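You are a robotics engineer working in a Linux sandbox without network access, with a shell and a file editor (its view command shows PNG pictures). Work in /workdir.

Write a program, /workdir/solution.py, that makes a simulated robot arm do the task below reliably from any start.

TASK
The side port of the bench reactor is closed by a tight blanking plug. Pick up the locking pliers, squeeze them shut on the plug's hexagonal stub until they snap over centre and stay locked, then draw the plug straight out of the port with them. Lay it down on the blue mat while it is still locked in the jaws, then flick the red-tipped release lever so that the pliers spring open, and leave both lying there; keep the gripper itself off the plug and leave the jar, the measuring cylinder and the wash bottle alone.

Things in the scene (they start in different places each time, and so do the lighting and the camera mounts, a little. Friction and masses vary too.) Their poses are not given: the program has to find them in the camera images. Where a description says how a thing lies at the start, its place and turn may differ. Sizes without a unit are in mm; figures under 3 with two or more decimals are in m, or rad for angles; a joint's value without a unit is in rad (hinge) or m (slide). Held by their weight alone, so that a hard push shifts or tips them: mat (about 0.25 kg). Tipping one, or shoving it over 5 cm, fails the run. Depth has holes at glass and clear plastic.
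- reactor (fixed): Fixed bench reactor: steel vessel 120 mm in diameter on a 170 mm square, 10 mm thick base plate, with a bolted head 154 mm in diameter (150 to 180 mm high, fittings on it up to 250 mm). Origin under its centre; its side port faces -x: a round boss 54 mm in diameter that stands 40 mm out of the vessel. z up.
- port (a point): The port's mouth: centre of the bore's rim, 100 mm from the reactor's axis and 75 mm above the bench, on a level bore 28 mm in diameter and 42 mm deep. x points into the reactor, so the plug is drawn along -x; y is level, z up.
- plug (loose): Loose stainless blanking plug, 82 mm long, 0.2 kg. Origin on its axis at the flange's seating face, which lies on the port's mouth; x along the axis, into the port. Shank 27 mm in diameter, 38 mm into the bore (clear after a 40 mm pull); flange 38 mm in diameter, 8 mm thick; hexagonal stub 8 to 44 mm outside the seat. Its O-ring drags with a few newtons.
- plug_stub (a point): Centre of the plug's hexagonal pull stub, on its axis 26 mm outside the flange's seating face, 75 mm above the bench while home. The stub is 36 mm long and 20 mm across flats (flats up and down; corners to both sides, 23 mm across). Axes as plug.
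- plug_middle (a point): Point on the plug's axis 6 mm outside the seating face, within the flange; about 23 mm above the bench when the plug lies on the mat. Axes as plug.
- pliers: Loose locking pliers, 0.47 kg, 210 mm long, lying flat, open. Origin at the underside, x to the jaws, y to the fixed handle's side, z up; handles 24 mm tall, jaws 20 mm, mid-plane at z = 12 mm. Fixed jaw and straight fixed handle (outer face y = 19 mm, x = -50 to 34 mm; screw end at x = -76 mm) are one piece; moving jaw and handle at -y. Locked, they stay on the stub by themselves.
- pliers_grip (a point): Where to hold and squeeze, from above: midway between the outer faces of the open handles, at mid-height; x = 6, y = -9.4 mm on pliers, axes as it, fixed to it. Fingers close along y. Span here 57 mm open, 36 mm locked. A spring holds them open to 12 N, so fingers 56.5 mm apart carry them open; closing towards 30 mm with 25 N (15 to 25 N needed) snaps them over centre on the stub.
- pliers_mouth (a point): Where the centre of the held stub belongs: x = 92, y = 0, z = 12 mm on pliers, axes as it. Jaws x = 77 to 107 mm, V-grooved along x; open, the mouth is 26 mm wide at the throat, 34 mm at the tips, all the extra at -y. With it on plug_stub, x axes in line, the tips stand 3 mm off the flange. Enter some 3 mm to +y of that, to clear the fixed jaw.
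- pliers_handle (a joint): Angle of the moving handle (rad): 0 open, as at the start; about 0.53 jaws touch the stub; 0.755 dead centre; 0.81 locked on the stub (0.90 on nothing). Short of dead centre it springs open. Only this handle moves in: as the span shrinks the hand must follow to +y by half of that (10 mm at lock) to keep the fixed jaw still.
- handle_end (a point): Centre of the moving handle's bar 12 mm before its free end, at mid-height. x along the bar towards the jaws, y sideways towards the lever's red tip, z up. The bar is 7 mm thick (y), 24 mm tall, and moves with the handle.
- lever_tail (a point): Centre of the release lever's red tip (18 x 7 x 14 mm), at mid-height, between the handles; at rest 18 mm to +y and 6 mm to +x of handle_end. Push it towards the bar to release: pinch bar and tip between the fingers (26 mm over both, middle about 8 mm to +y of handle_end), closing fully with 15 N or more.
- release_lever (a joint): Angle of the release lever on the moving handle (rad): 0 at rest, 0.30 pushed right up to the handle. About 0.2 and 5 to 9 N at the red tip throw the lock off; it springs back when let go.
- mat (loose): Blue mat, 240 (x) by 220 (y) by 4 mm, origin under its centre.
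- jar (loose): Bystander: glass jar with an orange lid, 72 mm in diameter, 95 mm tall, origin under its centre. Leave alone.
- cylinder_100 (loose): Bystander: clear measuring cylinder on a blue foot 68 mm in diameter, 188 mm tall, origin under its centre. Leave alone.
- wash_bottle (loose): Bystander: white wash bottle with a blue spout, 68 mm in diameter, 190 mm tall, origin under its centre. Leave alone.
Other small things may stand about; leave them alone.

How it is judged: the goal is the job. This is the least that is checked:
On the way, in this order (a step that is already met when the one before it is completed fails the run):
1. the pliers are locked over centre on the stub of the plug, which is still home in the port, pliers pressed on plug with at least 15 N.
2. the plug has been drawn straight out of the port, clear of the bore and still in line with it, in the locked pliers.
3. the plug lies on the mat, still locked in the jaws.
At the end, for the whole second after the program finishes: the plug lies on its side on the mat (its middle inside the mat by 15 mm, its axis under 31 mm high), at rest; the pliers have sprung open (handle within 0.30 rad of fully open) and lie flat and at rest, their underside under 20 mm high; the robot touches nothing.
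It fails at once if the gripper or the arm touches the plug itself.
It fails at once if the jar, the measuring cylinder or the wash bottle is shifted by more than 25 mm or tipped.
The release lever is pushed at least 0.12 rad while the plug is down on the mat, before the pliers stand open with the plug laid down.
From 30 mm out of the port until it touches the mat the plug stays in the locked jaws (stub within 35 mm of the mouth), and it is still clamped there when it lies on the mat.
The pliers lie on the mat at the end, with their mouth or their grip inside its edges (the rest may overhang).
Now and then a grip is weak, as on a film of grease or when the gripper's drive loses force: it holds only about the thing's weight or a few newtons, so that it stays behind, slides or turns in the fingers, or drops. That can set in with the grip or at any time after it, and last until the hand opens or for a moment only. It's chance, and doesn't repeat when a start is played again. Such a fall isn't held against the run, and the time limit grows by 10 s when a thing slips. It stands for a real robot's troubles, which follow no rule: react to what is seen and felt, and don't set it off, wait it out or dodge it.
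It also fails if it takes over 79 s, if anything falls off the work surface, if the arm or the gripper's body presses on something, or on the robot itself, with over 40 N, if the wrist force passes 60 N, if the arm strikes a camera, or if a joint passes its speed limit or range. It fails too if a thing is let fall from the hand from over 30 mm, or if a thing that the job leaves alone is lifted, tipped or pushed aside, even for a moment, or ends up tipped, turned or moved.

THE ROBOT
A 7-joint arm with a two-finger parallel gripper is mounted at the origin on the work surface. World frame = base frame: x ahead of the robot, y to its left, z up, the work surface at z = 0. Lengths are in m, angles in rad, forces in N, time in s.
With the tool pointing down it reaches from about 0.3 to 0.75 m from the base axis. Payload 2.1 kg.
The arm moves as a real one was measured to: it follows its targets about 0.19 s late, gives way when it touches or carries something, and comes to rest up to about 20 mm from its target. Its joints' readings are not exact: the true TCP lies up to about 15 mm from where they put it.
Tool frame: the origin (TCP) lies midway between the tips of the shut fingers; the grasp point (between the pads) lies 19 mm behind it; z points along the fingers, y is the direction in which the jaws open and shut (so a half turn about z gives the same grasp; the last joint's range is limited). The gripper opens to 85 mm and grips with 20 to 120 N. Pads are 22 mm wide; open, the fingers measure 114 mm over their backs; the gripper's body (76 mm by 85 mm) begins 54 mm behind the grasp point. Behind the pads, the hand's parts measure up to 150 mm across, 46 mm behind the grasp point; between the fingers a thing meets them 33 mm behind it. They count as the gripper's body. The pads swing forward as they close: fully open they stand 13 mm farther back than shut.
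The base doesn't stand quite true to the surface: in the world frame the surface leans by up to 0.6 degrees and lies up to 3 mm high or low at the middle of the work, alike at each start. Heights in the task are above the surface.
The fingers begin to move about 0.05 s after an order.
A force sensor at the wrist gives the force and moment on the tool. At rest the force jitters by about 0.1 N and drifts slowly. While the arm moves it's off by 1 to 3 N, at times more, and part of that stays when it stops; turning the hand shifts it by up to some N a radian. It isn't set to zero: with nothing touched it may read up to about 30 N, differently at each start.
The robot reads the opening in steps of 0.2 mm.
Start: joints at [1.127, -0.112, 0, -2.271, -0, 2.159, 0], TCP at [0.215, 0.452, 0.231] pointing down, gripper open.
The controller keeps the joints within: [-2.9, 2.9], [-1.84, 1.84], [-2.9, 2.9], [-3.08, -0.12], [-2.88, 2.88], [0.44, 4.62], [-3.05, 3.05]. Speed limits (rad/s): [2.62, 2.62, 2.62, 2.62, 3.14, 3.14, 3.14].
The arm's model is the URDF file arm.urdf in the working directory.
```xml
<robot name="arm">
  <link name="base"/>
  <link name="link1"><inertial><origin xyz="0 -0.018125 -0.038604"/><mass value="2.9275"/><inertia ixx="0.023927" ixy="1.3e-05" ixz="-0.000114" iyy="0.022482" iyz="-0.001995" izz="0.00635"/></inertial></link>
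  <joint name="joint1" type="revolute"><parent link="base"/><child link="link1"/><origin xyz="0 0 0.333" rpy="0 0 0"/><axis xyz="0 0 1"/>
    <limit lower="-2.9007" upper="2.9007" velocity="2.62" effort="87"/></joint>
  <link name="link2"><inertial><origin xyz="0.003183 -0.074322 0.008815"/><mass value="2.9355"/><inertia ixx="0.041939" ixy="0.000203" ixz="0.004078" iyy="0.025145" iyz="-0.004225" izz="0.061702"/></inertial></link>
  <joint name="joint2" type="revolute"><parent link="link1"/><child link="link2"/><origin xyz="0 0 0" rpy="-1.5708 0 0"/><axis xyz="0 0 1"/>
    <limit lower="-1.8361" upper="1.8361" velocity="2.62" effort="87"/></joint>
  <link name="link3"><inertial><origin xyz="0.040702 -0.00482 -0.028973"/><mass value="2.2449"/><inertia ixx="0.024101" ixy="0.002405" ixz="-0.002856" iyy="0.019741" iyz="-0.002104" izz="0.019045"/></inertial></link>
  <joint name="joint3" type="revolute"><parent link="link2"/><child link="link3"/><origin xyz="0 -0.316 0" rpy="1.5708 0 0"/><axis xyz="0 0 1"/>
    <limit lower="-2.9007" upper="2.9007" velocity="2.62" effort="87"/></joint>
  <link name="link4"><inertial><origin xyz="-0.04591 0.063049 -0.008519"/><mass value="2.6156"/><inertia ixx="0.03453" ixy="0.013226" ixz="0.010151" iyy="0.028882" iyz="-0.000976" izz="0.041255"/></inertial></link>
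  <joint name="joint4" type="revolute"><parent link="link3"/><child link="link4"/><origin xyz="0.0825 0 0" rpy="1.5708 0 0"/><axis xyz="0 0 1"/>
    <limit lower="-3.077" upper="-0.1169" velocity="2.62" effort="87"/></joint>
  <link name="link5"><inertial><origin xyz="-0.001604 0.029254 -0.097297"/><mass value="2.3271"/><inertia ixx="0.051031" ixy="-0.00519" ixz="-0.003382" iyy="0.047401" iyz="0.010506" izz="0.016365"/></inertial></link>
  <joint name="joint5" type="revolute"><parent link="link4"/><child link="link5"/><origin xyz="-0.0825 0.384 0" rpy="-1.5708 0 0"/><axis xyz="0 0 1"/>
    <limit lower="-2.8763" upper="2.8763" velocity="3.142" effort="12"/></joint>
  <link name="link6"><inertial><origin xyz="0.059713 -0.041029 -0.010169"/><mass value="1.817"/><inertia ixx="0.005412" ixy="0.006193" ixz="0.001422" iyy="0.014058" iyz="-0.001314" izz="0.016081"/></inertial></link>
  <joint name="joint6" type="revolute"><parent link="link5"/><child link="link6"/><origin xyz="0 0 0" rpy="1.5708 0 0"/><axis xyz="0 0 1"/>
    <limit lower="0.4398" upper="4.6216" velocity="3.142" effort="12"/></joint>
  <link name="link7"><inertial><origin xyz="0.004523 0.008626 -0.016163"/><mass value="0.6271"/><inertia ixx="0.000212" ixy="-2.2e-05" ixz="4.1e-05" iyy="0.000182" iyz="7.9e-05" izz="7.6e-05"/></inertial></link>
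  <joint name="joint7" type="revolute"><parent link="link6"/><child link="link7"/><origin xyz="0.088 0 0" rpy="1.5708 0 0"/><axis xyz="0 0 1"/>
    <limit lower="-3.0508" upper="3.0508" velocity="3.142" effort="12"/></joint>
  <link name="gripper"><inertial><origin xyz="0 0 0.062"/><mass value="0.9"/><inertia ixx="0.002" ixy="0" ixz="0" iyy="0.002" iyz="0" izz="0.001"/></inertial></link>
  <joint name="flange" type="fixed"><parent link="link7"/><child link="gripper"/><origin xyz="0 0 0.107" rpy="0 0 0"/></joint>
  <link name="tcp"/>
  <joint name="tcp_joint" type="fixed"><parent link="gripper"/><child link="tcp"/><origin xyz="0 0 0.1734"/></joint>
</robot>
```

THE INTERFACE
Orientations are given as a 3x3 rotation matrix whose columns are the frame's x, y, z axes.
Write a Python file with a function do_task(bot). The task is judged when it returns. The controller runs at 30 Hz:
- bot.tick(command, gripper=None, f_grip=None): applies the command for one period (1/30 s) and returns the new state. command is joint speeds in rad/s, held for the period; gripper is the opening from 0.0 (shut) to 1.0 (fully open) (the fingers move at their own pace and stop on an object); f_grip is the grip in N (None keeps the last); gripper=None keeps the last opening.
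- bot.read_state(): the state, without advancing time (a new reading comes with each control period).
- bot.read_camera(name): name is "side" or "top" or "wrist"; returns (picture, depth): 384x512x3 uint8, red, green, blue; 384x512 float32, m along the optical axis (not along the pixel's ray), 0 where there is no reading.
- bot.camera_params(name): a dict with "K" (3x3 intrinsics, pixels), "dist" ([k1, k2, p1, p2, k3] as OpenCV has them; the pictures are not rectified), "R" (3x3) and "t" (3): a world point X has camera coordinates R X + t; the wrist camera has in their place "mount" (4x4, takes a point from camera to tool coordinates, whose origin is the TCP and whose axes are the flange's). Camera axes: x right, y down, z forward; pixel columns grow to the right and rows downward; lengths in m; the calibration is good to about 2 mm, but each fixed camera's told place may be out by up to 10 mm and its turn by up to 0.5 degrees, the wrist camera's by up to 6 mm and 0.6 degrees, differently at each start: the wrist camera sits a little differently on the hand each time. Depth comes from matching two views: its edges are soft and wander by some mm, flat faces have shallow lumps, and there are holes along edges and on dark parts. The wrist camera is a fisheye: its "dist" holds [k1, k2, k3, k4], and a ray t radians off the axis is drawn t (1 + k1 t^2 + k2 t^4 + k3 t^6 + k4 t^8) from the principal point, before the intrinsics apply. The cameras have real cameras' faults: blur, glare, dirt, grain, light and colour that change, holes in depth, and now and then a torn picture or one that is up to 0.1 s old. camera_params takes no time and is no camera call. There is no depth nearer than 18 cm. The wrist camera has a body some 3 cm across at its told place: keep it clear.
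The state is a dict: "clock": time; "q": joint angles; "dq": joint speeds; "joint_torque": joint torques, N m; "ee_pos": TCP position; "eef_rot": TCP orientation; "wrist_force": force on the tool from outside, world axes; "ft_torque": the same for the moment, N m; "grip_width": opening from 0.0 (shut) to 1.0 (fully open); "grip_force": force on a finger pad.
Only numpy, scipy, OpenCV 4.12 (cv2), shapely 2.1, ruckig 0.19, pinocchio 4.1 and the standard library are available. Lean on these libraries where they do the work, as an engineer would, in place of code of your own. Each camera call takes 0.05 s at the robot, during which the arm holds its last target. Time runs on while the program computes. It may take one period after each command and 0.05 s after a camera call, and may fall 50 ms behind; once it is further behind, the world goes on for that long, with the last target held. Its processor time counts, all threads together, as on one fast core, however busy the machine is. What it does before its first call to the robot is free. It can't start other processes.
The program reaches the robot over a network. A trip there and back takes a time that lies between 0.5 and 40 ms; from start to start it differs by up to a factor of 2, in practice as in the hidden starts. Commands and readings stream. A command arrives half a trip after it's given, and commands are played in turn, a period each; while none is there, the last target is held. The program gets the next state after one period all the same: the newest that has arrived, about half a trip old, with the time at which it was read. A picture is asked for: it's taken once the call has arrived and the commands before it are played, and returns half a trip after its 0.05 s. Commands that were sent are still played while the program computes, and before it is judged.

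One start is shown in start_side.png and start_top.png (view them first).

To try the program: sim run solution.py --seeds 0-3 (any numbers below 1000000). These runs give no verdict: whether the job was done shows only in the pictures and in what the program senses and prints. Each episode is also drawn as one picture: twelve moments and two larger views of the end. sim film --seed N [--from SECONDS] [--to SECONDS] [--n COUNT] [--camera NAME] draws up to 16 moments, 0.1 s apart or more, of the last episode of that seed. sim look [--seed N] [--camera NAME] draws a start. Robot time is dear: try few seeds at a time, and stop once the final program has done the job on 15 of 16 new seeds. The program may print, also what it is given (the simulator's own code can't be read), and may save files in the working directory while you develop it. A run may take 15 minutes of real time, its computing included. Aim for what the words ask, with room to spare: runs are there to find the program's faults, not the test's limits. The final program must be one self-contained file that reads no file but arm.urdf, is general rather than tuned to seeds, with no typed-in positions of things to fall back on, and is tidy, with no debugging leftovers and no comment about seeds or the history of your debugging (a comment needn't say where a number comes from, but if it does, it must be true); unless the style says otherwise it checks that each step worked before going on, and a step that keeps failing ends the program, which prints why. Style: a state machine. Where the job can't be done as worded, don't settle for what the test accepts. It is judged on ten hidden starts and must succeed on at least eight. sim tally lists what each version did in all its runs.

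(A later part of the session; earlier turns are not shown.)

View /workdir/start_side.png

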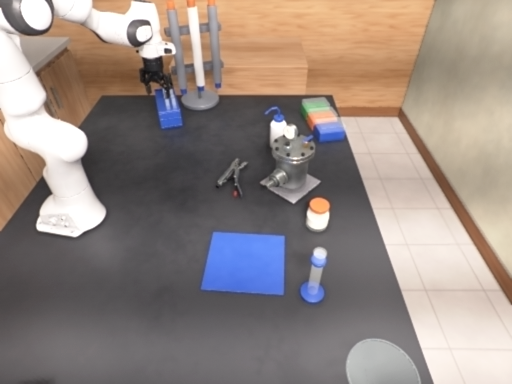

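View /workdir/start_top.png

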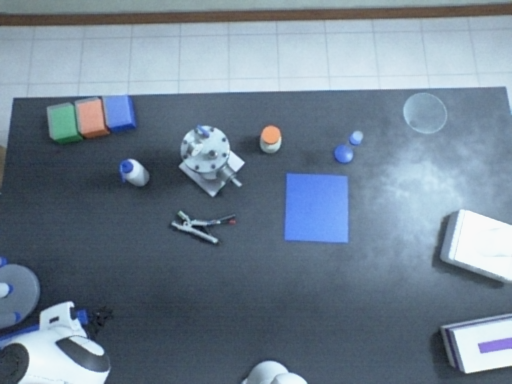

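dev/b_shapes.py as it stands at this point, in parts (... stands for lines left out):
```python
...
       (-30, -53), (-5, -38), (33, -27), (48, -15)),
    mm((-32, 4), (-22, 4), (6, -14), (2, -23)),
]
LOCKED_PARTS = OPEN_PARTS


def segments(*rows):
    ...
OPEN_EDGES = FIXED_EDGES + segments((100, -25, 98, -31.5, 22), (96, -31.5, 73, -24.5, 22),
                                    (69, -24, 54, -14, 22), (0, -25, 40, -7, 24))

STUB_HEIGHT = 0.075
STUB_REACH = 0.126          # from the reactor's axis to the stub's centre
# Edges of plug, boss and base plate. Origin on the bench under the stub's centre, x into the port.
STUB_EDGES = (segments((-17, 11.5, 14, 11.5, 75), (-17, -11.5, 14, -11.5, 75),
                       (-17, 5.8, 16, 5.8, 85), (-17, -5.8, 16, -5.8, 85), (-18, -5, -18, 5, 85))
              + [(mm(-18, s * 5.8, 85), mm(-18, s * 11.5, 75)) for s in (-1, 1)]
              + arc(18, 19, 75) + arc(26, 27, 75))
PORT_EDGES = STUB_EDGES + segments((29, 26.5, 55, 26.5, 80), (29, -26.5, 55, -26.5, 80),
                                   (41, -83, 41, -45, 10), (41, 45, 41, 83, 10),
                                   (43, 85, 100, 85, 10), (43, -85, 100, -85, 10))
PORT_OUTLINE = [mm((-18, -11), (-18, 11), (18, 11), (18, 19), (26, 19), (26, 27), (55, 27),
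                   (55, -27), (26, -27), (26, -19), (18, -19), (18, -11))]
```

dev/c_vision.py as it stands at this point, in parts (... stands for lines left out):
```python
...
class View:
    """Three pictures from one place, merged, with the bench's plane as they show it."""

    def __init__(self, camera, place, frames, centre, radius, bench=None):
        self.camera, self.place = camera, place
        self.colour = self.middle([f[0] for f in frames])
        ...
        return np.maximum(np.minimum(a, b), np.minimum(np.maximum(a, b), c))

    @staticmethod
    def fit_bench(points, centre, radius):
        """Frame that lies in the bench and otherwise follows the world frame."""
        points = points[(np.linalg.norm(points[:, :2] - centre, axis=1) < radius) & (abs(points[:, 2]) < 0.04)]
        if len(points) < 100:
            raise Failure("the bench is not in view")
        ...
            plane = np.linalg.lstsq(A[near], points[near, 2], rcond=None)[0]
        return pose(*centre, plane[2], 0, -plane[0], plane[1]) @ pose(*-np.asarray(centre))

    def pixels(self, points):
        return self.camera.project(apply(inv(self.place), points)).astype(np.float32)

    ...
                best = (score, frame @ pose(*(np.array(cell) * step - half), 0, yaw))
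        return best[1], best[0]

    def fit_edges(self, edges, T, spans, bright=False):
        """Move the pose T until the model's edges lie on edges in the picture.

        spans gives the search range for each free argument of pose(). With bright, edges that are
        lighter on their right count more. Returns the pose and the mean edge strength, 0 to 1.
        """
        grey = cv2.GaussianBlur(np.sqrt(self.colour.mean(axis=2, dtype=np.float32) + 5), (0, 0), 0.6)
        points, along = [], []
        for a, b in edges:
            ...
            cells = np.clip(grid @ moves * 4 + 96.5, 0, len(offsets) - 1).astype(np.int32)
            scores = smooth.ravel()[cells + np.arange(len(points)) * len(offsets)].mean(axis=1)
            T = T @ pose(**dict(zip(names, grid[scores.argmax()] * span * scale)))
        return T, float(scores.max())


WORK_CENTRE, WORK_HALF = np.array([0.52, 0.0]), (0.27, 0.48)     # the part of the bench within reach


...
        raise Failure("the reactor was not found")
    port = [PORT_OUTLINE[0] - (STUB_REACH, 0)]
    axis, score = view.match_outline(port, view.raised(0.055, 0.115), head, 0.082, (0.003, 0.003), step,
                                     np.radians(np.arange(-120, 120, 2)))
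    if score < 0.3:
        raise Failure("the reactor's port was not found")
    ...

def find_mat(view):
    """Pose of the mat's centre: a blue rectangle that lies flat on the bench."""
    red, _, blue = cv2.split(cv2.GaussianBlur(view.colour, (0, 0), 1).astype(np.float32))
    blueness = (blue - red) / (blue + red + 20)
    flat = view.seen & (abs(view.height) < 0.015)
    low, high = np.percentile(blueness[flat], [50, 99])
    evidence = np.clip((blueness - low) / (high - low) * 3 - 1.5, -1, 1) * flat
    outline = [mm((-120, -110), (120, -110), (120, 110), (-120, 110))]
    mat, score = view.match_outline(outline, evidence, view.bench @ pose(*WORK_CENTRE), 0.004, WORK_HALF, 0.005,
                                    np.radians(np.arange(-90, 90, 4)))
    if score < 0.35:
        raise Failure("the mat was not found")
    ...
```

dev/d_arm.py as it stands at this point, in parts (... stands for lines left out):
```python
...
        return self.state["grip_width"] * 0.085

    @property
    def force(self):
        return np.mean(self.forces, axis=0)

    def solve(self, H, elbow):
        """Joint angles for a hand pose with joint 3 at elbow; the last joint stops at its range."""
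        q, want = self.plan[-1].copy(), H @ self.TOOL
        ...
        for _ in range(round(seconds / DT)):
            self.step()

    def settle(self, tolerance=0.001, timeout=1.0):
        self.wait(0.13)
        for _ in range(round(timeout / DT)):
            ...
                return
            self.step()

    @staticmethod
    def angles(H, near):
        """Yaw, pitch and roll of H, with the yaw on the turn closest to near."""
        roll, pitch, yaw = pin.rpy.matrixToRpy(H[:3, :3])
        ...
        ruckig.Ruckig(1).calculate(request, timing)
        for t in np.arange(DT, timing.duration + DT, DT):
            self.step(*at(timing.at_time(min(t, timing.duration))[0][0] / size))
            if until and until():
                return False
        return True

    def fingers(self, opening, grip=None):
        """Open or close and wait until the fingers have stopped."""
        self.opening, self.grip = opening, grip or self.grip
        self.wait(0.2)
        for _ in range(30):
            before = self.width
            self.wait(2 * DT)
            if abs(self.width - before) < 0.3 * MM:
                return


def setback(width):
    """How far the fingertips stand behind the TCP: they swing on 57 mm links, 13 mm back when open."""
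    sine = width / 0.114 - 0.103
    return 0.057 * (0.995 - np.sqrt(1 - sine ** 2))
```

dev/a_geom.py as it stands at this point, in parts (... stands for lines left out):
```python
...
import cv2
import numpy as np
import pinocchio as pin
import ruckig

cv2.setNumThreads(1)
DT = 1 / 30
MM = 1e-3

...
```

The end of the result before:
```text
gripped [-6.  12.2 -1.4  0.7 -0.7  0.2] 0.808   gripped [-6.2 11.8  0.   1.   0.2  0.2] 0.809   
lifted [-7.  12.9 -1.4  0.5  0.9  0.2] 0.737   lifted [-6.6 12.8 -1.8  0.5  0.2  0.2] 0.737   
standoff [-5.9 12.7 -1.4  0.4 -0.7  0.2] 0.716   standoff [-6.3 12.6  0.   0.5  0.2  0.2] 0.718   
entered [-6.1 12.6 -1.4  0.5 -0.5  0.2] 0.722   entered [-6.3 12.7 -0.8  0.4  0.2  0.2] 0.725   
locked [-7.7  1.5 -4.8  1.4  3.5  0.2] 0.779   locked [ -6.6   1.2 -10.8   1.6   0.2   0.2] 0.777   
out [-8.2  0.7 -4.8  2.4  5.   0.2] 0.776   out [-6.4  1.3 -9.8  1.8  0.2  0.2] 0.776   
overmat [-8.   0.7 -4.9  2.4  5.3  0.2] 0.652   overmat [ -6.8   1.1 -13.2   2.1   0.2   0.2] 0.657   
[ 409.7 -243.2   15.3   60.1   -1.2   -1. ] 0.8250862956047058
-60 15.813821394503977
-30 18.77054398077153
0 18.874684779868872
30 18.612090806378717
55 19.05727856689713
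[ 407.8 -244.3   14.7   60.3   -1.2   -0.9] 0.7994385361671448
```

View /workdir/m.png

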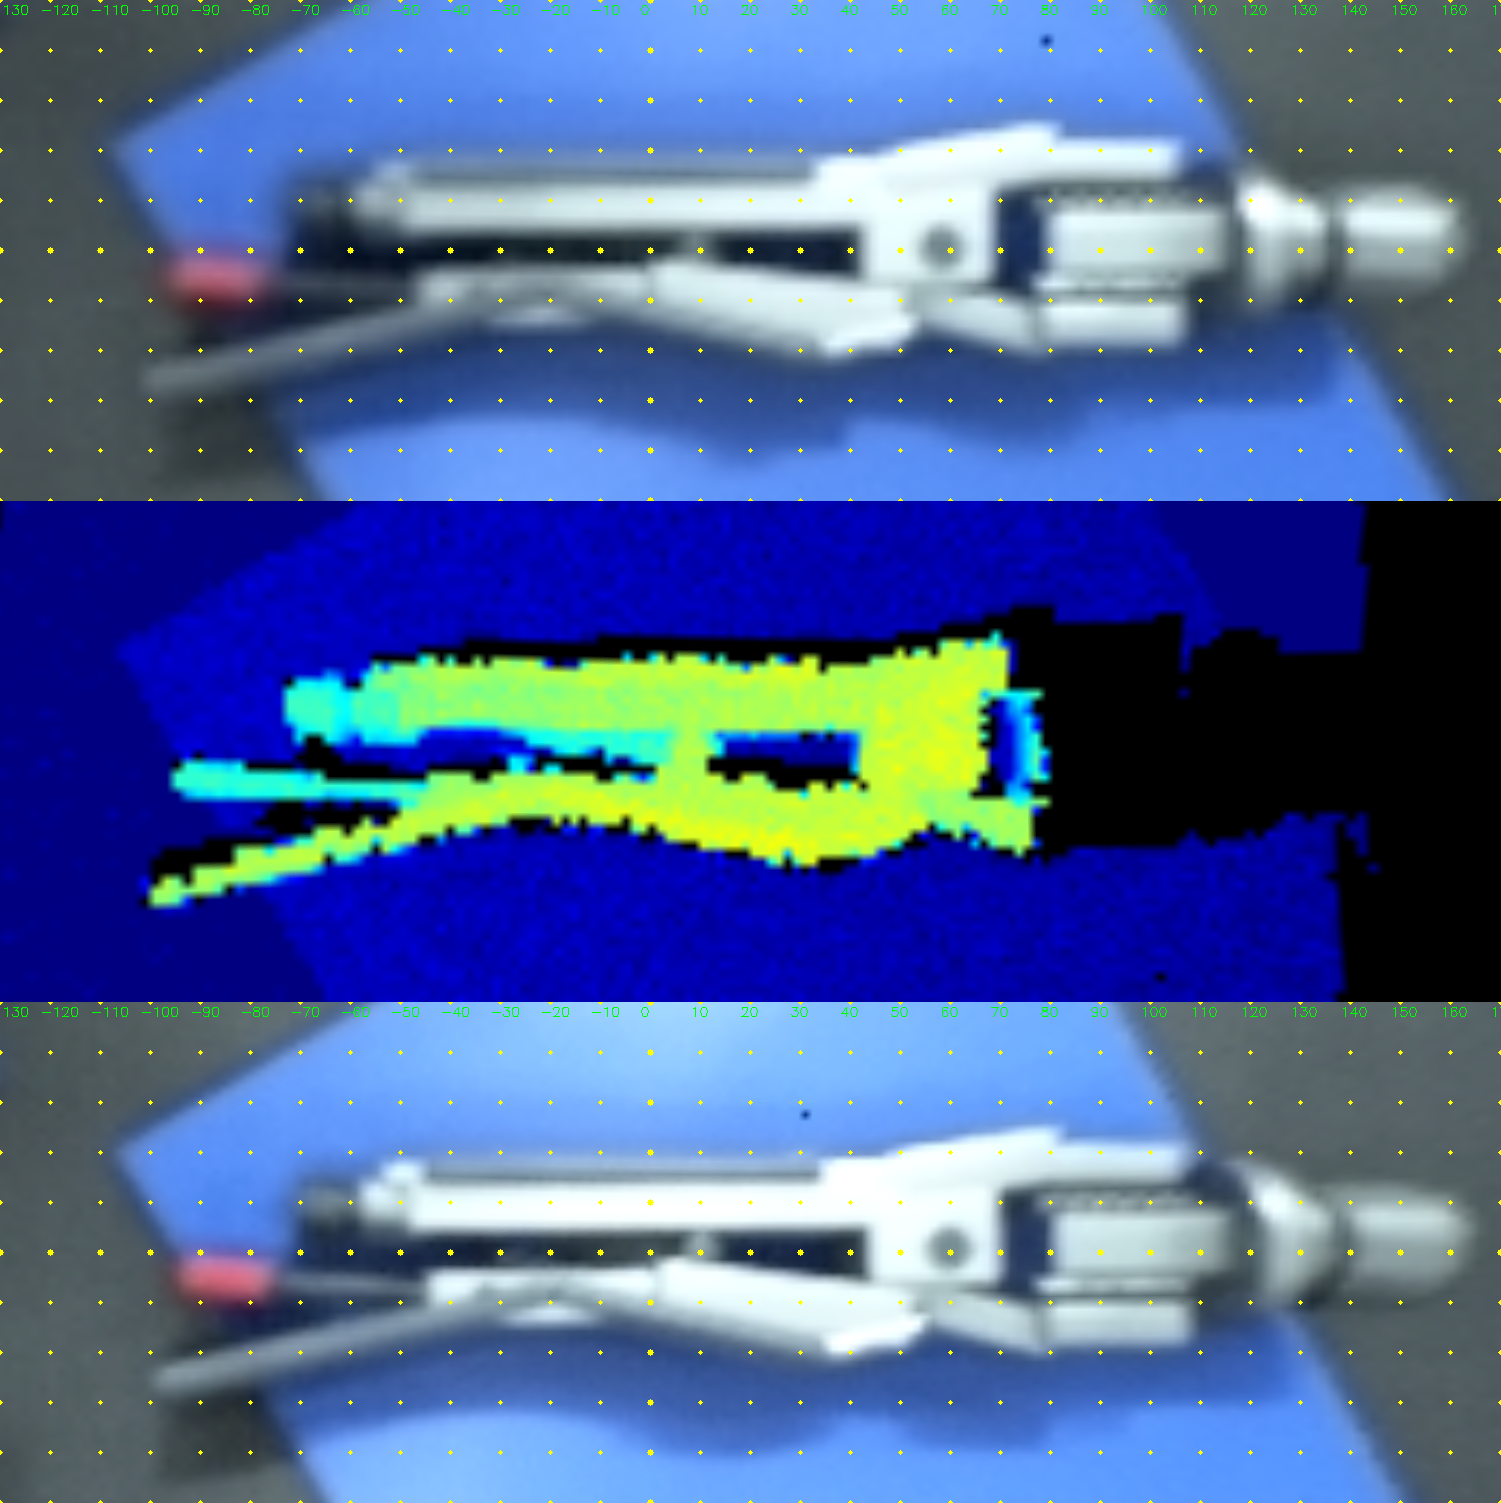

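```bash
cd /workdir; python3 - <<'E'
s=open('dev/b_shapes.py').read()
s=s.replace("LOCKED_PARTS = OPEN_PARTS\n",'''LOCKED_PARTS = [
    FIXED_PART,
    mm((55, -6), (77, -11), (107, -11), (107, -19), (77, -20), (53, -14)),
    mm((50, -6), (2, -2), (-46, -3), (-96, -2), (-96, -9), (-52, -10), (-101, -23), (-100, -29), (-35, -14),
       (-8, -13), (33, -22), (53, -16)),
    mm((76, 11), (112, 11), (112, 19), (120, 19), (120, 13), (158, 13), (158, -13), (120, -13), (120, -19),
       (112, -19), (112, -11), (76, -11)),
]
''')
s=s.replace('''
STUB_HEIGHT = 0.075
''','''LOCKED_EDGES = FIXED_EDGES + segments((106.5, -12, 106.5, -18, 22), (104, -19, 80, -19, 22), (74, -19, 56, -13, 22))
PLUG_EDGES = segments((128, 13.5, 152, 13.5, 12), (152, -13.5, 128, -13.5, 12))

GRIP_OPEN = pose(0.006, -0.0094)
GRIP_LOCKED = pose(0.006, 0.001)
PINCH = pose(-0.0895, -0.023, 0, 0.26) @ pose(0.001, 0.008)     # between bar and red tip, when locked
PLUG_MIDDLE = mm(113, 0, 12)
SEAT = pose(-0.092, 0, 0.063)       # the pliers on the stub, in the port's frame

MAT_OUTLINE = [mm((-120, -110), (120, -110), (120, 110), (-120, 110))]
MAT_EDGES = segments((-110, 110, 110, 110, 4), (120, 100, 120, -100, 4),
                     (110, -110, -110, -110, 4), (-120, -100, -120, 100, 4))
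MAT_TOP = 0.004

''')
s=s.replace("Origin on the bench under the stub's centre, x into the port.","The port's frame: on the bench under the stub's centre, x inwards.")
s=s.replace("STUB_EDGES = (segments","PORT_EDGES = (segments").replace('''arc(26, 27, 75))
PORT_EDGES = STUB_EDGES + segments((29, 26.5, 55, 26.5, 80), (29, -26.5, 55, -26.5, 80),
                                   (41, -83, 41, -45, 10), (41, 45, 41, 83, 10),
                                   (43, 85, 100, 85, 10), (43, -85, 100, -85, 10))''','''arc(26, 27, 75)
              + segments((29, 26.5, 55, 26.5, 80), (29, -26.5, 55, -26.5, 80),
                         (41, -83, 41, -45, 10), (41, 45, 41, 83, 10),
                         (43, 85, 100, 85, 10), (43, -85, 100, -85, 10)))''')
s="# ---------------------------------------------------------------------------- shapes\n\n"+s
open('dev/b_shapes.py','w').write(s)

s=open('dev/c_vision.py').read()
a=s.index('    def __init__(self, camera, place');b=s.index('    @staticmethod\n    def middle')
s=s[:a]+'''    def __init__(self, camera, place, frames, centre, radius, mat=None, bench=None):
        self.camera, self.place = camera, place
        self.colour = self.middle([f[0] for f in frames])
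        depth = self.middle([f[1] for f in frames])
        self.seen = depth > 0
        self.points = apply(place, camera.rays * depth[..., None])
        if bench is None:
            bench = self.fit_bench(self.points[::3, ::3][self.seen[::3, ::3]], centre, radius, mat)
        self.bench = bench
        self.height = (self.points - bench[:3, 3]) @ bench[:3, 2]

'''+s[b:]
s=s.replace('''def fit_bench(points, centre, radius):
        """Frame that lies in the bench and otherwise follows the world frame."""
''','''def fit_bench(points, centre, radius, mat):
        """Frame that lies in the bench and otherwise follows the world frame."""
        if mat is not None:
            points[:, 2] -= MAT_TOP * (inside_mat(mat, points) > 0)
''')
s=s.replace('''    def pixels(self''','''    def blueness(self):
        red, _, blue = cv2.split(cv2.GaussianBlur(self.colour, (0, 0), 1).astype(np.float32))
        return (blue - red) / (blue + red + 20)

    def pixels(self''')
s=s.replace("spans, bright=False):","spans, bright=False, grey=None):")
s=s.replace("        grey = cv2.GaussianBlur(np.sqrt","        if grey is None:\n            grey = cv2.GaussianBlur(np.sqrt")
s=s.replace('''    red, _, blue = cv2.split(cv2.GaussianBlur(view.colour, (0, 0), 1).astype(np.float32))
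    blueness = (blue - red) / (blue + red + 20)
''','''    blueness = view.blueness()
''')
s=s.replace('''    outline = [mm((-120, -110), (120, -110), (120, 110), (-120, 110))]
    mat, score = view.match_outline(outline, evidence, view.bench @ pose(*WORK_CENTRE), 0.004, WORK_HALF, 0.005,
                                    np.radians(np.arange(-90, 90, 4)))''','''    mat, score = view.match_outline(MAT_OUTLINE, evidence, view.bench @ pose(*WORK_CENTRE), MAT_TOP, WORK_HALF,
                                    0.005, degrees(90, 4))''')
s=s.replace("* 3 - 1.5","* 4 - 1.4")
s=s.replace("np.radians(np.arange(-120, 120, 2))","degrees(120, 2)")
s=s.replace('''WORK_CENTRE, WORK_HALF =''','''    def rest_on_depth(self, parts, T):
        """Lift and tilt the pliers' pose T to the depth seen on their handles."""
        local = apply(inv(T), self.points[self.seen & (self.height > 0.014)])
        local = local[(local[:, 0] > -0.045) & (local[:, 0] < 0.066) & (local[:, 2] < 0.06)]
        handles = shapely.union(shapely.Polygon(parts[0]), shapely.Polygon(parts[2])).buffer(-0.0025)
        local = local[shapely.contains_xy(handles, local[:, 0], local[:, 1])]
        if len(local) < 60:
            return T
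        A, top = np.c_[np.ones(len(local)), local[:, :2]], local[:, 2] - 0.0235
        lift, along, across = least_squares(lambda c: A @ c - top, np.zeros(3), loss="soft_l1", f_scale=MM).x
        return T @ pose(z=lift, pitch=-along, roll=across if abs(across) > 0.12 else 0.0)


def inside_mat(mat, points):
    """How far inside the mat's edges the points lie."""
    return (mm(120, 110) - abs(apply(inv(mat), points)[..., :2])).min(axis=-1)


def degrees(limit, step):
    return np.radians(np.arange(-limit, limit + step / 2, step))


WORK_CENTRE, WORK_HALF =''').replace("return T, float(scores.max())\n\n\n","return T, float(scores.max())\n\n")
s+='''def find_obstacles(view, pliers):
    """Points on everything that stands on the bench, but for the pliers. Glass shows as holes."""
    kernel = np.ones((3, 3), np.uint8)
    solid = view.seen & (view.height > 0.018) & (view.height < 0.3)
    solid = view.points[cv2.morphologyEx(solid.astype(np.uint8), cv2.MORPH_OPEN, kernel) > 0]
    rays = view.camera.rays[cv2.erode((~view.seen).astype(np.uint8), kernel) > 0] @ view.place[:3, :3].T
    glass = view.place[:3, 3] + rays * (0.05 - view.place[2, 3]) / rays[:, 2:]
    points = np.unique(np.round(np.vstack([solid, glass]), 2), axis=0)
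    local = apply(inv(pliers), points)
    outline = shapely.MultiPoint(np.vstack(OPEN_PARTS)).convex_hull.buffer(0.018)
    on_pliers = shapely.contains_xy(outline, local[:, 0], local[:, 1]) & (local[:, 2] < 0.06)
    return points[~on_pliers & (abs(points[:, :2] - WORK_CENTRE) < (0.4, 0.6)).all(axis=1)]


'''
open('dev/c_vision.py','w').write(s)

s=open('dev/a_geom.py').read()
s=s.replace("import ruckig\n","import ruckig\nimport shapely\nfrom scipy.optimize import least_squares\n")
open('dev/a_geom.py','w').write(s)

s=open('dev/d_arm.py').read()
a=s.index('    def settle');b=s.index('    @staticmethod\n    def angles')
s=s[:a]+'''    def settle(self, tolerance=0.0015):
        """Wait until the arm is still and, unless it is in contact, at its goal."""
        self.wait(0.13)
        for _ in range(24):
            there = self.soft or np.linalg.norm((self.hand - self.goal)[:3, 3]) < tolerance
            if there and abs(self.state["dq"]).max() < 0.015:
                return
            self.step()

'''+s[b:]
s=s.replace('''            if until and until():
                return False
        return True
''','''            if until and until():
                self.brake()
                return False
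        return True

    def brake(self):
        """Run the present joint motion down to a stop."""
        stride = self.plan[-1] - self.plan[-2]
        q = self.plan[-1]
        for share in np.linspace(1, 0, 2 + int(abs(stride).max() / (4 * DT ** 2)))[1:]:
            q = q + share * stride
            self.step(pin.SE3(self.model_pose(q)).homogeneous @ self.TOOL, q[2])

    def model_pose(self, q):
        pin.framesForwardKinematics(self.model, self.data, q)
        return self.data.oMf[self.tcp]
''')
s=s.replace('''            self.step(pin.SE3(self.model_pose(q)).homogeneous @ self.TOOL, q[2])

    def model_pose(self, q):
        pin.framesForwardKinematics(self.model, self.data, q)
        return self.data.oMf[self.tcp]
''','''            pin.framesForwardKinematics(self.model, self.data, q)
            self.step(self.data.oMf[self.tcp].homogeneous @ self.TOOL, q[2])
''')
s=s.replace('''    @property
    def force(self):
        return np.mean(self.forces, axis=0)
''','''    @property
    def squeeze(self):
        return self.state["grip_force"]

    @property
    def force(self):
        return np.mean(self.forces, axis=0)
''')
open('dev/d_arm.py','w').write(s)
E
cat > dev/e_job.py <<'E'
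# ---------------------------------------------------------------------------- the job

PLIERS_WEIGHT, PLUG_WEIGHT = 4.6, 2.0
HAND_POINTS = mm((0, 57, 0), (0, -57, 0), (0, 75, 65), (0, -75, 65), (38, 0, 73), (93, 12, 130))
PLIERS_POINTS = {False: mm((107, 22, 0), (98, -32, 0), (50, 19, 0), (-76, 17, 0), (-20, -45, 0), (-79, -92, 0)),
                 True: mm((158, 13, 0), (158, -13, 0), (112, 19, -7), (112, -19, -7), (-76, 17, 0), (-100, -29, 0))}
STANDOFF = pose(-0.048, 0.005)      # jaws in front of the stub, which points between them
ENTERED = pose(-0.001, 0.002)
DRAW = 0.068
ATTEMPTS = 3


class Job:
    """State machine: each state is a method that does one step, checks it and returns the next."""

    def __init__(self, bot):
        self.bot, self.arm = bot, Arm(bot)
        self.top, self.wrist = Camera(bot, "top"), Camera(bot, "wrist")
        self.port = self.mat = self.pliers = self.obstacles = self.bench = None
        self.held = None                # pose of the pliers in the hand
        self.reference = None           # the same, as the slip check measured it at the grasp
        self.side_error = 0.0           # how far to the hand's left the wrist camera misplaces things
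        self.locked = self.lost = self.pinched = False
        self.setbacks = Counter()

    def run(self):
        state = self.survey
        while state:
            self.say(state.__name__)
            state = state()

    def say(self, text):
        print(f"{self.arm.state['clock']:5.1f} s  {text}")

    def retry(self, state, reason):
        """Go to state to mend what went wrong, unless that has gone wrong too often."""
        self.setbacks[reason] += 1
        if self.setbacks[reason] > ATTEMPTS:
            raise Failure(f"{reason}, {self.setbacks[reason]} times")
        self.say(reason)
        return state

    # ---- helpers

    def look(self, near=False):
        """A wrist view from rest. Near the bench there is no depth, so the last plane is kept."""
        arm = self.arm
        arm.settle()
        before = arm.hand
        frames = [self.bot.read_camera("wrist") for _ in range(3)]
        arm.step()
        hand = pin.SE3.Interpolate(pin.SE3(before), pin.SE3(arm.hand), 0.5).homogeneous
        view = View(self.wrist, hand @ arm.TOOL @ self.wrist.mount, frames, hand[:2, 3], 0.3, self.mat,
                    self.bench if near else None)
        view.hand, self.bench = hand, view.bench
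        return view

    def overhead(self):
        frames = [self.bot.read_camera("top") for _ in range(3)]
        return View(self.top, self.top.place, frames, WORK_CENTRE, 0.45)

    def search_bench(self, view):
        return view.match_outline(self.parts, view.raised(0.013, 0.045), view.bench @ pose(*WORK_CENTRE), 0.024,
                                  WORK_HALF, 0.004, degrees(180, 5))

    @property
    def parts(self):
        return LOCKED_PARTS if self.locked else OPEN_PARTS

    @property
    def edges(self):
        return LOCKED_EDGES if self.locked else OPEN_EDGES

    def aim(self, H):
        """The hand pose that puts the fingers where the wrist camera sees H."""
        return H @ pose(y=-self.side_error)

    def travel(self, H, speed, until=None):
        """Move to H by the least detour that keeps hand and load clear of what stands about."""
        body = HAND_POINTS
        if self.held is not None:
            body = np.vstack([body, apply(self.held, PLIERS_POINTS[self.locked])])
        middle = (self.arm.goal[:3, 3] + H[:3, 3]) / 2
        near = self.obstacles[np.linalg.norm(self.obstacles[:, :2] - middle[:2], axis=1) < 0.45]
        away = np.r_[middle[:2] - (self.port @ pose(STUB_REACH))[:2, 3], 0]
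        options = []
        for detour, rise in [(d, 0) for d in (0, 0.04, 0.08, 0.12, 0.16)] + [(0.08, 0.15), (0.08, 0.3)]:
            via = middle + detour * away / np.linalg.norm(away) + (0, 0, rise)
            at = self.arm.path(H, via)[0]
            gaps = np.vstack([apply(at(s)[0], body) for s in np.linspace(0, 1, 15)])[:, None] - near
            gaps[..., 2] = np.maximum(gaps[..., 2], 0)
            clearance = np.linalg.norm(gaps, axis=2).reshape(15, -1).min(axis=1, initial=1.0)
            options.append((clearance.min() - min(0.035, clearance[0] - 0.004, clearance[-1] - 0.004), via))
            if options[-1][0] >= 0:
                break
        return self.arm.move(H, speed, max(options, key=lambda option: option[0])[1], until)

    def push_guard(self, limit):
        """Test for a force on the hand beyond limit, counted from now."""
        zero = self.arm.force
        return lambda: np.linalg.norm(self.arm.force - zero) > limit

    def grip_guard(self):
        """Test for a grip that has gone slack or moved along the tapering handles, counted from now."""
        arm, width, squeeze = self.arm, self.arm.width, self.arm.squeeze
        return lambda: arm.squeeze < 0.3 * squeeze or abs(arm.width - width) > 1.2 * MM

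    def measure_hold(self, view, pitches=(0.0,)):
        """Pose of the pliers in the hand, from the picture."""
        spans = dict(x=0.008, y=0.004, yaw=0.04, pitch=0.12)
        fits = [view.fit_edges(self.edges, view.hand @ self.held @ pose(pitch=p), spans, True) for p in pitches]
        T, strength = max(fits, key=lambda fit: fit[1])
        return inv(view.hand) @ T, strength

    def has_slipped(self, view):
        """Whether the pliers have moved in the fingers since they were gripped."""
        if self.arm.squeeze < 2:
            return True
        now, strength = self.measure_hold(view, (0.0, 0.2, 0.4, -0.2))
        change = inv(self.reference[0]) @ now
        turn = np.linalg.norm(pin.log3(change[:3, :3]))
        distance, angle = (0.010, 0.17) if self.locked else (0.005, 0.07)
        return np.linalg.norm(change[:3, 3]) > distance or turn > angle or strength < 0.6 * self.reference[1]

    def close_on_open_handles(self):
        """Close until the handles' spring answers, and a little further."""
        arm = self.arm
        arm.fingers(0.064, 25)
        while arm.squeeze < 5:
            if arm.opening < 0.051:
                return False
            arm.opening -= 0.4 * MM
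            arm.step()
        arm.fingers(arm.width - 1.6 * MM)
        return arm.squeeze > 4 and 0.051 < arm.width < 0.063

    def close_on_locked_handles(self):
        arm = self.arm
        arm.fingers(0.030, 60)
        arm.wait(0.2)
        return arm.squeeze > 30 and arm.width < 0.043

    def let_go(self):
        arm = self.arm
        arm.load, arm.soft, self.held = 0.0, True, None
        arm.fingers(arm.width + 0.02 if self.locked else 0.08)
        arm.soft = False

    def rise(self):
        self.arm.soft = False
        self.arm.move(pose(z=max(0.03, 0.075 - self.arm.goal[2, 3])) @ self.arm.goal, 0.2)
        self.arm.opening = 0.085

    # ---- states

    def survey(self):
        """Find everything roughly with the top camera."""
        try:
            view = self.overhead()
            self.port, self.mat = find_reactor(view), find_mat(view)
        except Failure as reason:
            return self.retry(self.survey, str(reason))
        self.pliers, score = self.search_bench(view)
        if score < 0.3:
            return self.retry(self.survey, "the pliers were not found")
        self.obstacles = find_obstacles(view, self.pliers)
        return self.sight_port

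    def sight_port(self):
        """Measure the port from above, which also ties the top camera's results to the arm."""
        self.travel(self.port @ pose(-0.09, 0, 0.19 + 0.015 * self.setbacks.total()), 0.45)
        view = self.look()
        port, score = view.match_outline(PORT_OUTLINE, view.raised(0.06, 0.115), view.on_bench(self.port), 0.082,
                                         (0.04, 0.04), 0.0015, degrees(4, 2))
        if score < 0.3:
            return self.retry(self.sight_port, "the plug was not seen in the port")
        port, _ = view.fit_edges(PORT_EDGES, port, dict(x=0.005, y=0.004, yaw=0.09))
        offset = shift(port[:3, 3] - self.port[:3, 3])
        self.port, self.mat, self.pliers = port, offset @ self.mat, offset @ self.pliers
        self.obstacles = apply(offset, self.obstacles)
        return self.sight_pliers

    def sight_pliers(self):
        """Measure the lying pliers from above and choose what is to be done with them."""
        above = self.pliers @ pose(-0.03, -0.009)
        self.travel(pose(*above[:2, 3], 0.125, yaw_of(above)), 0.35)
        view = self.look()
        raised = view.raised(0.015, 0.06)
        if self.lost:
            self.pliers, score = view.match_outline(self.parts, raised, view.on_bench(self.pliers), 0.026,
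                                                    (0.14, 0.14), 0.003, degrees(180, 5))
        pliers, score = view.match_outline(self.parts, raised, view.on_bench(self.pliers), 0.026,
                                           (0.025, 0.025), 0.0015, degrees(8, 2))
        if score < 0.3:
            return self.retry(self.search, "the pliers are not where they were expected")
        self.lost = False
        self.pliers = view.rest_on_depth(self.parts, pliers)
        if abs((inv(pliers) @ self.pliers)[2] - (0, 0, 1, 0) > (0.025, 0.025, 1, 0.0025)).sum() == 0:
            self.pliers = pliers
        self.pliers, _ = view.fit_edges(self.edges, self.pliers, dict(x=0.004, y=0.004, yaw=0.04), True)
        if np.linalg.norm((self.pliers[:2, 3] - above[:2, 3])) > 0.09:
            return self.retry(self.sight_pliers, "the pliers lie too far aside for a close look")
        if self.locked and self.lies_on_mat():
            return self.release
        return self.grasp

    def lies_on_mat(self):
        plug, grip = inside_mat(self.mat, apply(self.pliers, np.array([PLUG_MIDDLE, GRIP_LOCKED[:3, 3]])))
        return plug > 0.035 and grip > 0.01

    def search(self):
        """Draw the arm back and look for the pliers over the whole bench."""
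        self.travel(pose(0.3, -0.1, 0.25, yaw_of(self.arm.goal)), 0.4)
        self.arm.settle()
        self.pliers, score = self.search_bench(self.overhead())
        if score < 0.3:
            return self.retry(self.search, "the pliers were not found")
        self.lost = True
        return self.sight_pliers

    def grasp(self):
        """Grip the handles from above and lift the pliers."""
        arm = self.arm
        width = 0.036 if self.locked else 0.058
        grip = self.aim(self.pliers @ (GRIP_LOCKED if self.locked else GRIP_OPEN) @ pose(z=0.0045 - setback(width)))
        if not self.locked and np.linalg.norm((self.port @ pose(-0.018) - grip)[:2, 3]) < 0.05:
            raise Failure("the pliers lie where the gripper would touch the plug")
        arm.opening = width + 0.022
        arm.move(grip @ pose(z=0.04), 0.2)
        if not arm.move(grip, 0.08, until=self.push_guard(7)) and (inv(grip) @ arm.hand)[2, 3] > 0.009:
            self.rise()
            return self.retry(self.sight_pliers, "the fingers landed on something")
        arm.settle()
        arm.soft = True
        if not (self.close_on_locked_handles() if self.locked else self.close_on_open_handles()):
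            self.let_go()
            self.rise()
            return self.retry(self.sight_pliers, "the fingers got no hold on the handles")
        view = self.look(near=True)
        self.pliers, _ = view.fit_edges(self.edges, self.pliers, dict(x=0.006, y=0.008, yaw=0.06), True)
        self.held = inv(view.hand) @ self.pliers
        self.reference = self.measure_hold(view)
        if not self.locked:     # the fixed handle's outer face is now against the left pad
            self.side_error = np.clip(apply(self.held, mm(6, 19, 12))[1] - arm.width / 2, -0.006, 0.006)
        arm.load, arm.soft = PLIERS_WEIGHT + PLUG_WEIGHT * self.locked, False
        slack = self.grip_guard()
        arm.move(pose(z=0.035) @ arm.goal, 0.12)
        if self.has_slipped(self.look(near=True)) or slack():
            return self.retry(self.put_down, "the pliers slipped as they were lifted")
        return self.carry if self.locked else self.line_up

    def line_up(self):
        """Bring the open jaws in front of the stub and measure it from there."""
        if not self.travel(self.port @ STANDOFF @ SEAT @ inv(self.held), 0.25, self.grip_guard()):
            return self.retry(self.put_down, "the grip gave way on the way to the port")
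        view = self.look()
        if self.has_slipped(view):
            return self.retry(self.put_down, "the pliers slipped on the way to the port")
        self.held = inv(view.hand) @ view.fit_edges(self.edges, view.hand @ self.held,
                                                    dict(x=0.005, y=0.003, yaw=0.03), True)[0]
        self.port, strength = view.fit_edges(PORT_EDGES, view.on_bench(self.port), dict(x=0.007, y=0.007, yaw=0.03))
        if strength < 0.3:
            return self.retry(self.line_up, "the stub was not seen clearly")
        return self.enter

    def enter(self):
        """Slide the jaws over the stub, giving way where they touch it."""
        arm = self.arm
        hand = SEAT @ inv(self.held)
        arm.move(self.port @ STANDOFF @ pose(0.008) @ hand, 0.06)
        arm.settle()
        zero, slack = arm.force, self.grip_guard()

        def blocked():
            push = self.port[:3, :3].T @ (arm.force - zero)
            arm.soft = arm.soft or np.linalg.norm(push) > 2.5
            return push[0] < -6 or np.linalg.norm(push) > 10 or slack()

        arm.move(self.port @ ENTERED @ hand, 0.035, until=blocked)
        view = self.look(near=True)
        short = -(inv(self.port @ SEAT) @ view.hand @ self.held)[0, 3]
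        if short > 0.009 or self.has_slipped(view):
            return self.retry(self.back_out, "the jaws did not go over the stub")
        return self.lock

    def back_out(self):
        """Take the open jaws off the stub again."""
        self.arm.soft = True
        self.arm.move(self.port @ STANDOFF @ pose(-0.01) @ SEAT @ inv(self.held), 0.06)
        self.arm.soft = False
        return self.put_down if self.has_slipped(self.look()) or self.setbacks["the handles did not lock"] else self.line_up

    def lock(self):
        """Squeeze the handles over centre while the hand follows to keep the fixed jaw still."""
        arm = self.arm
        start, width, opening = arm.goal, arm.width, arm.opening
        arm.soft, arm.grip = True, 35
        for target in [*np.arange(opening, 0.030, -0.7 * MM), *[0.030] * 6]:
            arm.opening = target
            shrink = width - max(arm.width, 0.037)
            follow = shrink / 2 - (ENTERED[1, 3] + 0.0015) * np.clip(shrink / 0.012, 0, 1)
            arm.step(start @ pose(0, follow, setback(width) - setback(arm.width)))
        if arm.width > 0.041:
            arm.opening = opening
            arm.move(start, 0.04)
            return self.retry(self.back_out, "the handles did not lock")
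        if arm.squeeze < 2:
            return self.retry(self.put_down, "the pliers left the fingers while being squeezed")
        self.locked = True
        self.pliers = self.port @ ENTERED @ pose(y=-ENTERED[1, 3]) @ SEAT
        return self.draw

    def sight_in_port(self, view):
        """Update the pose of the pliers that hang on the plug; returns how far it has come out."""
        level = pose((inv(self.port @ SEAT) @ self.pliers)[0, 3])
        self.pliers, _ = view.fit_edges(self.edges, self.port @ level @ SEAT, dict(x=0.014, y=0.005, yaw=0.04), True)
        return -(inv(self.port @ SEAT) @ self.pliers)[0, 3]

    def draw(self):
        """Pull the plug out along the bore."""
        arm = self.arm
        if not self.close_on_locked_handles():
            return self.retry(self.regrip, "the grip on the locked pliers is weak")
        arm.move(arm.hand, 0.05)
        view = self.look(near=True)
        out = self.sight_in_port(view)
        self.held = inv(view.hand) @ self.pliers
        self.reference = self.measure_hold(view)
        start, zero, slack, jammed = arm.goal, arm.force, self.grip_guard(), self.push_guard(25)
        end = shift(-self.port[:3, 0] * (DRAW - out)) @ start

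        def trouble():
            drawn = out + np.linalg.norm((arm.hand - start)[:3, 3])
            arm.load = PLIERS_WEIGHT + PLUG_WEIGHT * np.clip((drawn - 0.028) / 0.01, 0, 1)
            return jammed() or slack() and drawn < 0.028

        if not arm.move(end, 0.04, until=trouble):
            arm.move(arm.hand, 0.05)
            self.pliers = arm.hand @ self.held
            return self.retry(self.regrip, "the plug did not come with the hand")
        arm.soft = False
        view = self.look()
        self.pliers = view.hand @ self.held
        if self.has_slipped(view) or slack():
            return self.retry(self.put_down, "the pliers slipped as the plug came out")
        _, strength = view.fit_edges(PLUG_EDGES, self.pliers, dict(y=0.003, yaw=0.01))
        if strength < 0.4 and zero[2] - arm.force[2] < 0.4 * PLUG_WEIGHT:
            raise Failure("the jaws came away without the plug")
        return self.carry

    def regrip(self):
        """Take a fresh hold of the pliers while they hang on the plug in the port."""
        arm = self.arm
        self.let_go()
        self.sight_in_port(self.look(near=True))
        arm.move(self.aim(self.pliers @ GRIP_LOCKED @ pose(z=0.002)), 0.06, until=self.push_guard(8))
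        arm.settle()
        arm.soft = True
        arm.fingers(0.030, 30)
        if arm.squeeze < 2:
            self.let_go()
            self.rise()
            self.lost = True
            return self.retry(self.sight_pliers, "the pliers no longer hang in the port")
        arm.load = PLIERS_WEIGHT
        return self.draw

    def place_on_mat(self):
        """Pose for the pliers with the jaws over the mat's middle, heading as at the port."""
        return self.mat @ pose(yaw=yaw_of(self.port) - yaw_of(self.mat)) @ pose(-0.07)

    def carry(self):
        """Take the plug over the mat and measure the mat from there."""
        if not self.travel(self.place_on_mat() @ pose(z=0.055) @ inv(self.held), 0.22, self.grip_guard()):
            return self.retry(self.put_down, "the grip gave way on the way to the mat")
        view = self.look()
        self.mat, _ = view.fit_edges(MAT_EDGES, view.on_bench(self.mat), dict(x=0.02, y=0.02, yaw=0.08), True,
                                     20 * view.blueness())
        if self.has_slipped(view):
            return self.retry(self.put_down, "the pliers slipped on the way to the mat")
        self.arm.move(self.place_on_mat() @ pose(z=0.024, pitch=-0.03) @ inv(self.held), 0.12)
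        return self.put_down

    def put_down(self):
        """Lower the pliers until they rest on what is below, then open the hand and look at them."""
        arm = self.arm
        arm.settle()
        self.pliers = arm.hand @ self.held
        height = (inv(self.bench) @ self.pliers)[2, 3]
        if arm.squeeze > 0.5:
            zero, weight = arm.force, arm.load
            if height > 0.03:
                arm.move(pose(z=0.025 - height) @ arm.goal, 0.1, until=self.push_guard(weight + 6))
            arm.soft = True
            lowest = (inv(self.bench) @ arm.goal @ self.held)[2, 3] + 0.008
            arm.move(pose(z=-lowest) @ arm.goal, 0.035, until=lambda: arm.force[2] - zero[2] > weight + 1)
            arm.move(arm.hand, 0.08)
        self.let_go()
        self.rise()
        self.lost = True
        return self.sight_pliers

    def release(self):
        """Pinch the red tip against the handle's bar, then let the handle go."""
        arm = self.arm
        flat = self.bench @ pose(*(inv(self.bench) @ self.pliers @ PINCH)[:2, 3], 0, yaw_of(self.pliers @ PINCH))
        pinch = self.aim(flat @ pose(z=MAT_TOP + 0.004))
        arm.opening = 0.046
        arm.move(pinch @ pose(z=0.04), 0.2)
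        arm.settle()
        if not arm.move(pinch, 0.06, until=self.push_guard(6)) and (inv(pinch) @ arm.hand)[2, 3] > 0.007:
            self.rise()
            return self.retry(self.sight_pliers, "the fingers landed on the handle")
        arm.settle()
        arm.soft, arm.grip = True, 30
        for target in np.arange(0.04, 0.0, -1.2 * MM):
            arm.opening = target
            arm.step()
        arm.fingers(0.0)
        for target in np.arange(arm.width, 0.05, 1.5 * MM):
            arm.opening = target
            arm.step()
        self.rise()
        return self.inspect

    def inspect(self):
        """Check that the pliers lie open on the mat, with the plug beside or between their jaws."""
        above = self.pliers @ pose(-0.01, -0.009)
        self.travel(pose(*above[:2, 3], 0.14, yaw_of(above)), 0.3)
        view = self.look()
        raised, near = view.raised(0.015, 0.06), view.on_bench(self.pliers)
        (pliers, is_open), (_, is_locked) = (
            view.match_outline(parts, raised, near, 0.028, (0.06, 0.06), 0.002, degrees(50, 2.5))
            for parts in (OPEN_PARTS, LOCKED_PARTS[:3]))
        if is_locked > is_open:
            self.lost = True
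            return self.retry(self.sight_pliers, "the pliers did not spring open")
        self.say("done")
        return None


def do_task(bot):
    try:
        Job(bot).run()
    except Failure as reason:
        print("stopped:", reason)
E
sed -i 's/^import cv2/from collections import Counter\n\nimport cv2/' dev/a_geom.py
cat > dev/z_debug.py <<'E'

import pickle,sys
np.set_printoptions(precision=1,suppress=True,linewidth=190)
def desc(T):
    r=pin.rpy.matrixToRpy(T[:3,:3]);return np.r_[T[:3,3]*1e3,np.degrees(r[::-1])]
INJECT=None
def do_task(bot):
    rec={'views':[],'log':[],'params':{n:bot.camera_params(n) for n in('top','wrist','side')}}
    cur={'s':'','t':0}
    class P:
        def __getattr__(s,n):return getattr(bot,n)
        def tick(s,c,gripper=None,f_grip=None):
            if INJECT:gripper,f_grip=INJECT(cur,job,gripper,f_grip)
            st=bot.tick(c,gripper=gripper,f_grip=f_grip);rec['log'].append((cur['s'],st,job.arm.goal,gripper));return st
    job=Job(P());arm=job.arm
    say=job.say
    def s2(t):
        if hasattr(job,t):cur['s']=t;cur['t']=arm.state['clock']
        say(t+'   w %.1f sq %.1f F %s'%(arm.width*1e3,arm.squeeze,arm.force))
    job.say=s2
    vi=View.__init__
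    def v2(s,cam,place,frames,*a):
        vi(s,cam,place,frames,*a);s.draw=[];s.tag='%s %.1f'%(cur['s'],arm.state['clock'])
        rec['views'].append((s.tag,cam.name,place,s.colour,View.middle([f[1] for f in frames]),s.bench,s.draw))
    View.__init__=v2
    fe=View.fit_edges
    def f2(s,e,T,sp,*a):
        R,sc=fe(s,e,T,sp,*a)
        if 'pitch' not in sp:
            print('          edges',[k for k,v in globals().items() if v is e][0],desc(inv(T)@R)[[0,1,3]],'%.2f'%sc);s.draw.append([s.pixels(apply(R,np.array(x))) for x in e])
        return R,sc
    View.fit_edges=f2
    mo=View.match_outline
    def m2(s,p,ev,fr,z,*a):
        R,sc=mo(s,p,ev,fr,z,*a)
        if s.camera.name=='wrist':print('          outline',desc(inv(fr)@R)[[0,1,3]],'%.2f'%sc)
        return R,sc
    View.match_outline=m2
    rd=View.rest_on_depth
    def r2(s,p,T):
        R=rd(s,p,T);print('          rest',desc(inv(T)@R)[[2,4,5]]);return R
    View.rest_on_depth=r2
    mh=job.measure_hold
    def h2(v,*a):
        R,sc=mh(v,*a);print('          hold',desc(R),'%.2f'%sc);return R,sc
    job.measure_hold=h2
    key=int(abs(rec['params']['top']['t'][0]*1e6));print('key',key)
    try: job.run()
    except Failure as r: print('stopped:',r)
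    finally:
        print('side_error',job.side_error,'port',desc(job.port));pickle.dump(rec,open('data/run_%d.pkl'%key,'wb'))
E
cat > dev/mk.sh <<'E'
cat dev/a_geom.py dev/b_shapes.py dev/c_vision.py dev/d_arm.py dev/e_job.py > solution.py
cat solution.py dev/z_debug.py > dev/dbg.py
E
cat > dev/sheet.py <<'E'
import pickle,sys,cv2,numpy as np
rows=[]
for k in sys.argv[1:]:
    rec=pickle.load(open(f'data/run_{k}.pkl','rb'));I=[]
    for tag,cam,place,col,dp,bench,draw in rec['views']:
        if cam!='wrist':continue
        S=1.4;im=cv2.resize(col[20:260,165:385,::-1],None,fx=S,fy=S,interpolation=cv2.INTER_CUBIC)
        for d in draw:
            for l in d:cv2.polylines(im,[(((l-(165,20)+.5)*S-.5)*16).astype('i4')],False,(0,255,0),1,cv2.LINE_AA,4)
        cv2.putText(im,tag,(5,15),0,.5,(0,255,255));I.append(im)
    while len(I)%6:I.append(I[0]*0)
    rows+=[np.hstack(I[i:i+6]) for i in range(0,len(I),6)]
cv2.imwrite('m.png',np.vstack(rows))
E
python3 - <<'E'
s=open('/workdir/dev/e_job.py').read()
s=s.replace("if abs((inv(pliers) @ self.pliers)[2] - (0, 0, 1, 0) > (0.025, 0.025, 1, 0.0025)).sum() == 0:","if abs(apply(inv(pliers) @ self.pliers, PLIERS_POINTS[False])[:, 2]).max() < 0.004:")
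open('/workdir/dev/e_job.py','w').write(s)
E
sh dev/mk.sh; sim run dev/dbg.py --seeds 9
```

```text
seed 9: ran (38.55 s, 0.68 s of it while the program computed)
  peaks (forces smoothed over 0.04 s; joint_speed as a share of its limit): {'wrist_N': 8.02, 'joint_speed': 0.38}
  printed:
    key 63484
      0.0 s  survey   w 84.9 sq 0.0 F [-5.  -3.3 -7.1]
      0.0 s  sight_port   w 84.9 sq 0.0 F [-5.  -3.3 -7.1]
              outline [-10.5  -9.    0. ] 0.55
              edges PORT_EDGES [0.4 0.5 1.1] 0.57
      4.0 s  sight_pliers   w 84.9 sq 0.0 F [-11.4  -1.   -7.3]
              outline [6. 6. 0.] 0.71
              rest [-1.2  0.3  0. ]
              edges OPEN_EDGES [-0.4  0.9 -1. ] 0.83
      5.9 s  grasp   w 84.9 sq 0.0 F [-10.5  -0.   -7.1]
              edges OPEN_EDGES [-0.2 -2.2  0.2] 0.75
              hold [-7.8  5.4 -0.6  0.1  1.8 -0.1] 0.76
              hold [-7.5  5.2 -0.1  0.2  2.   0. ] 0.71
     11.0 s  line_up   w 56.8 sq 6.7 F [-10.5   0.1 -11.9]
              hold [-7.8  5.4 -0.1  0.1  3.3 -0.1] 0.62
              edges OPEN_EDGES [0.3 0.  0.1] 0.60
              edges PORT_EDGES [-2.5  2.8  0.2] 0.55
     13.9 s  enter   w 56.8 sq 6.7 F [-11.5  -1.  -12. ]
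              hold [-7.7  5.2 -0.6  0.2  2.7 -0.1] 0.62
     16.8 s  lock   w 56.8 sq 6.7 F [-11.6  -1.2 -11.8]
     18.4 s  draw   w 37.3 sq 35.8 F [ -9.9  -2.6 -11.8]
              edges LOCKED_EDGES [-1.  -5.2  0.9] 0.66
              hold [-7.6 -4.5 -4.7  1.4  1.7  0. ] 0.68
              hold [-8.2 -4.9 -4.8  2.3  5.   0.1] 0.71
              edges PLUG_EDGES [ 0.  -0.6  0.4] 0.38
     22.4 s  carry   w 35.5 sq 59.9 F [-11.5  -0.9 -14.2]
              edges MAT_EDGES [9.  6.7 2.9] 0.32
              hold [-8.4 -4.9 -4.7  2.2  4.7  0.1] 0.72
     25.3 s  put_down   w 35.5 sq 59.9 F [-11.7  -1.1 -14.9]
     28.2 s  sight_pliers   w 55.5 sq 0.0 F [-11.9  -1.1  -6.7]
              outline [ 0. -0.  0.] 0.73
              outline [-1.5  0.   0. ] 0.73
              rest [ 5.  -1.8  0. ]
              edges LOCKED_EDGES [-0.  -1.5  1.3] 0.80
     29.6 s  release   w 84.9 sq 0.0 F [-11.7  -1.3  -7.2]
     35.7 s  inspect   w 49.7 sq 0.0 F [-11.9  -2.3  -6.6]
              outline [  8.  30. -20.] 0.69
              outline [  6.  30. -20.] 0.34
     37.2 s  done   w 84.9 sq 0.0 F [-11.4  -1.2  -7. ]
    side_error -0.004060455319036933 port [643.9  16.6   8.8  55.3  -0.2  -1.4]
seed 9 drawn, picture: /workdir/pics/film_17_9.png
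1 run
```

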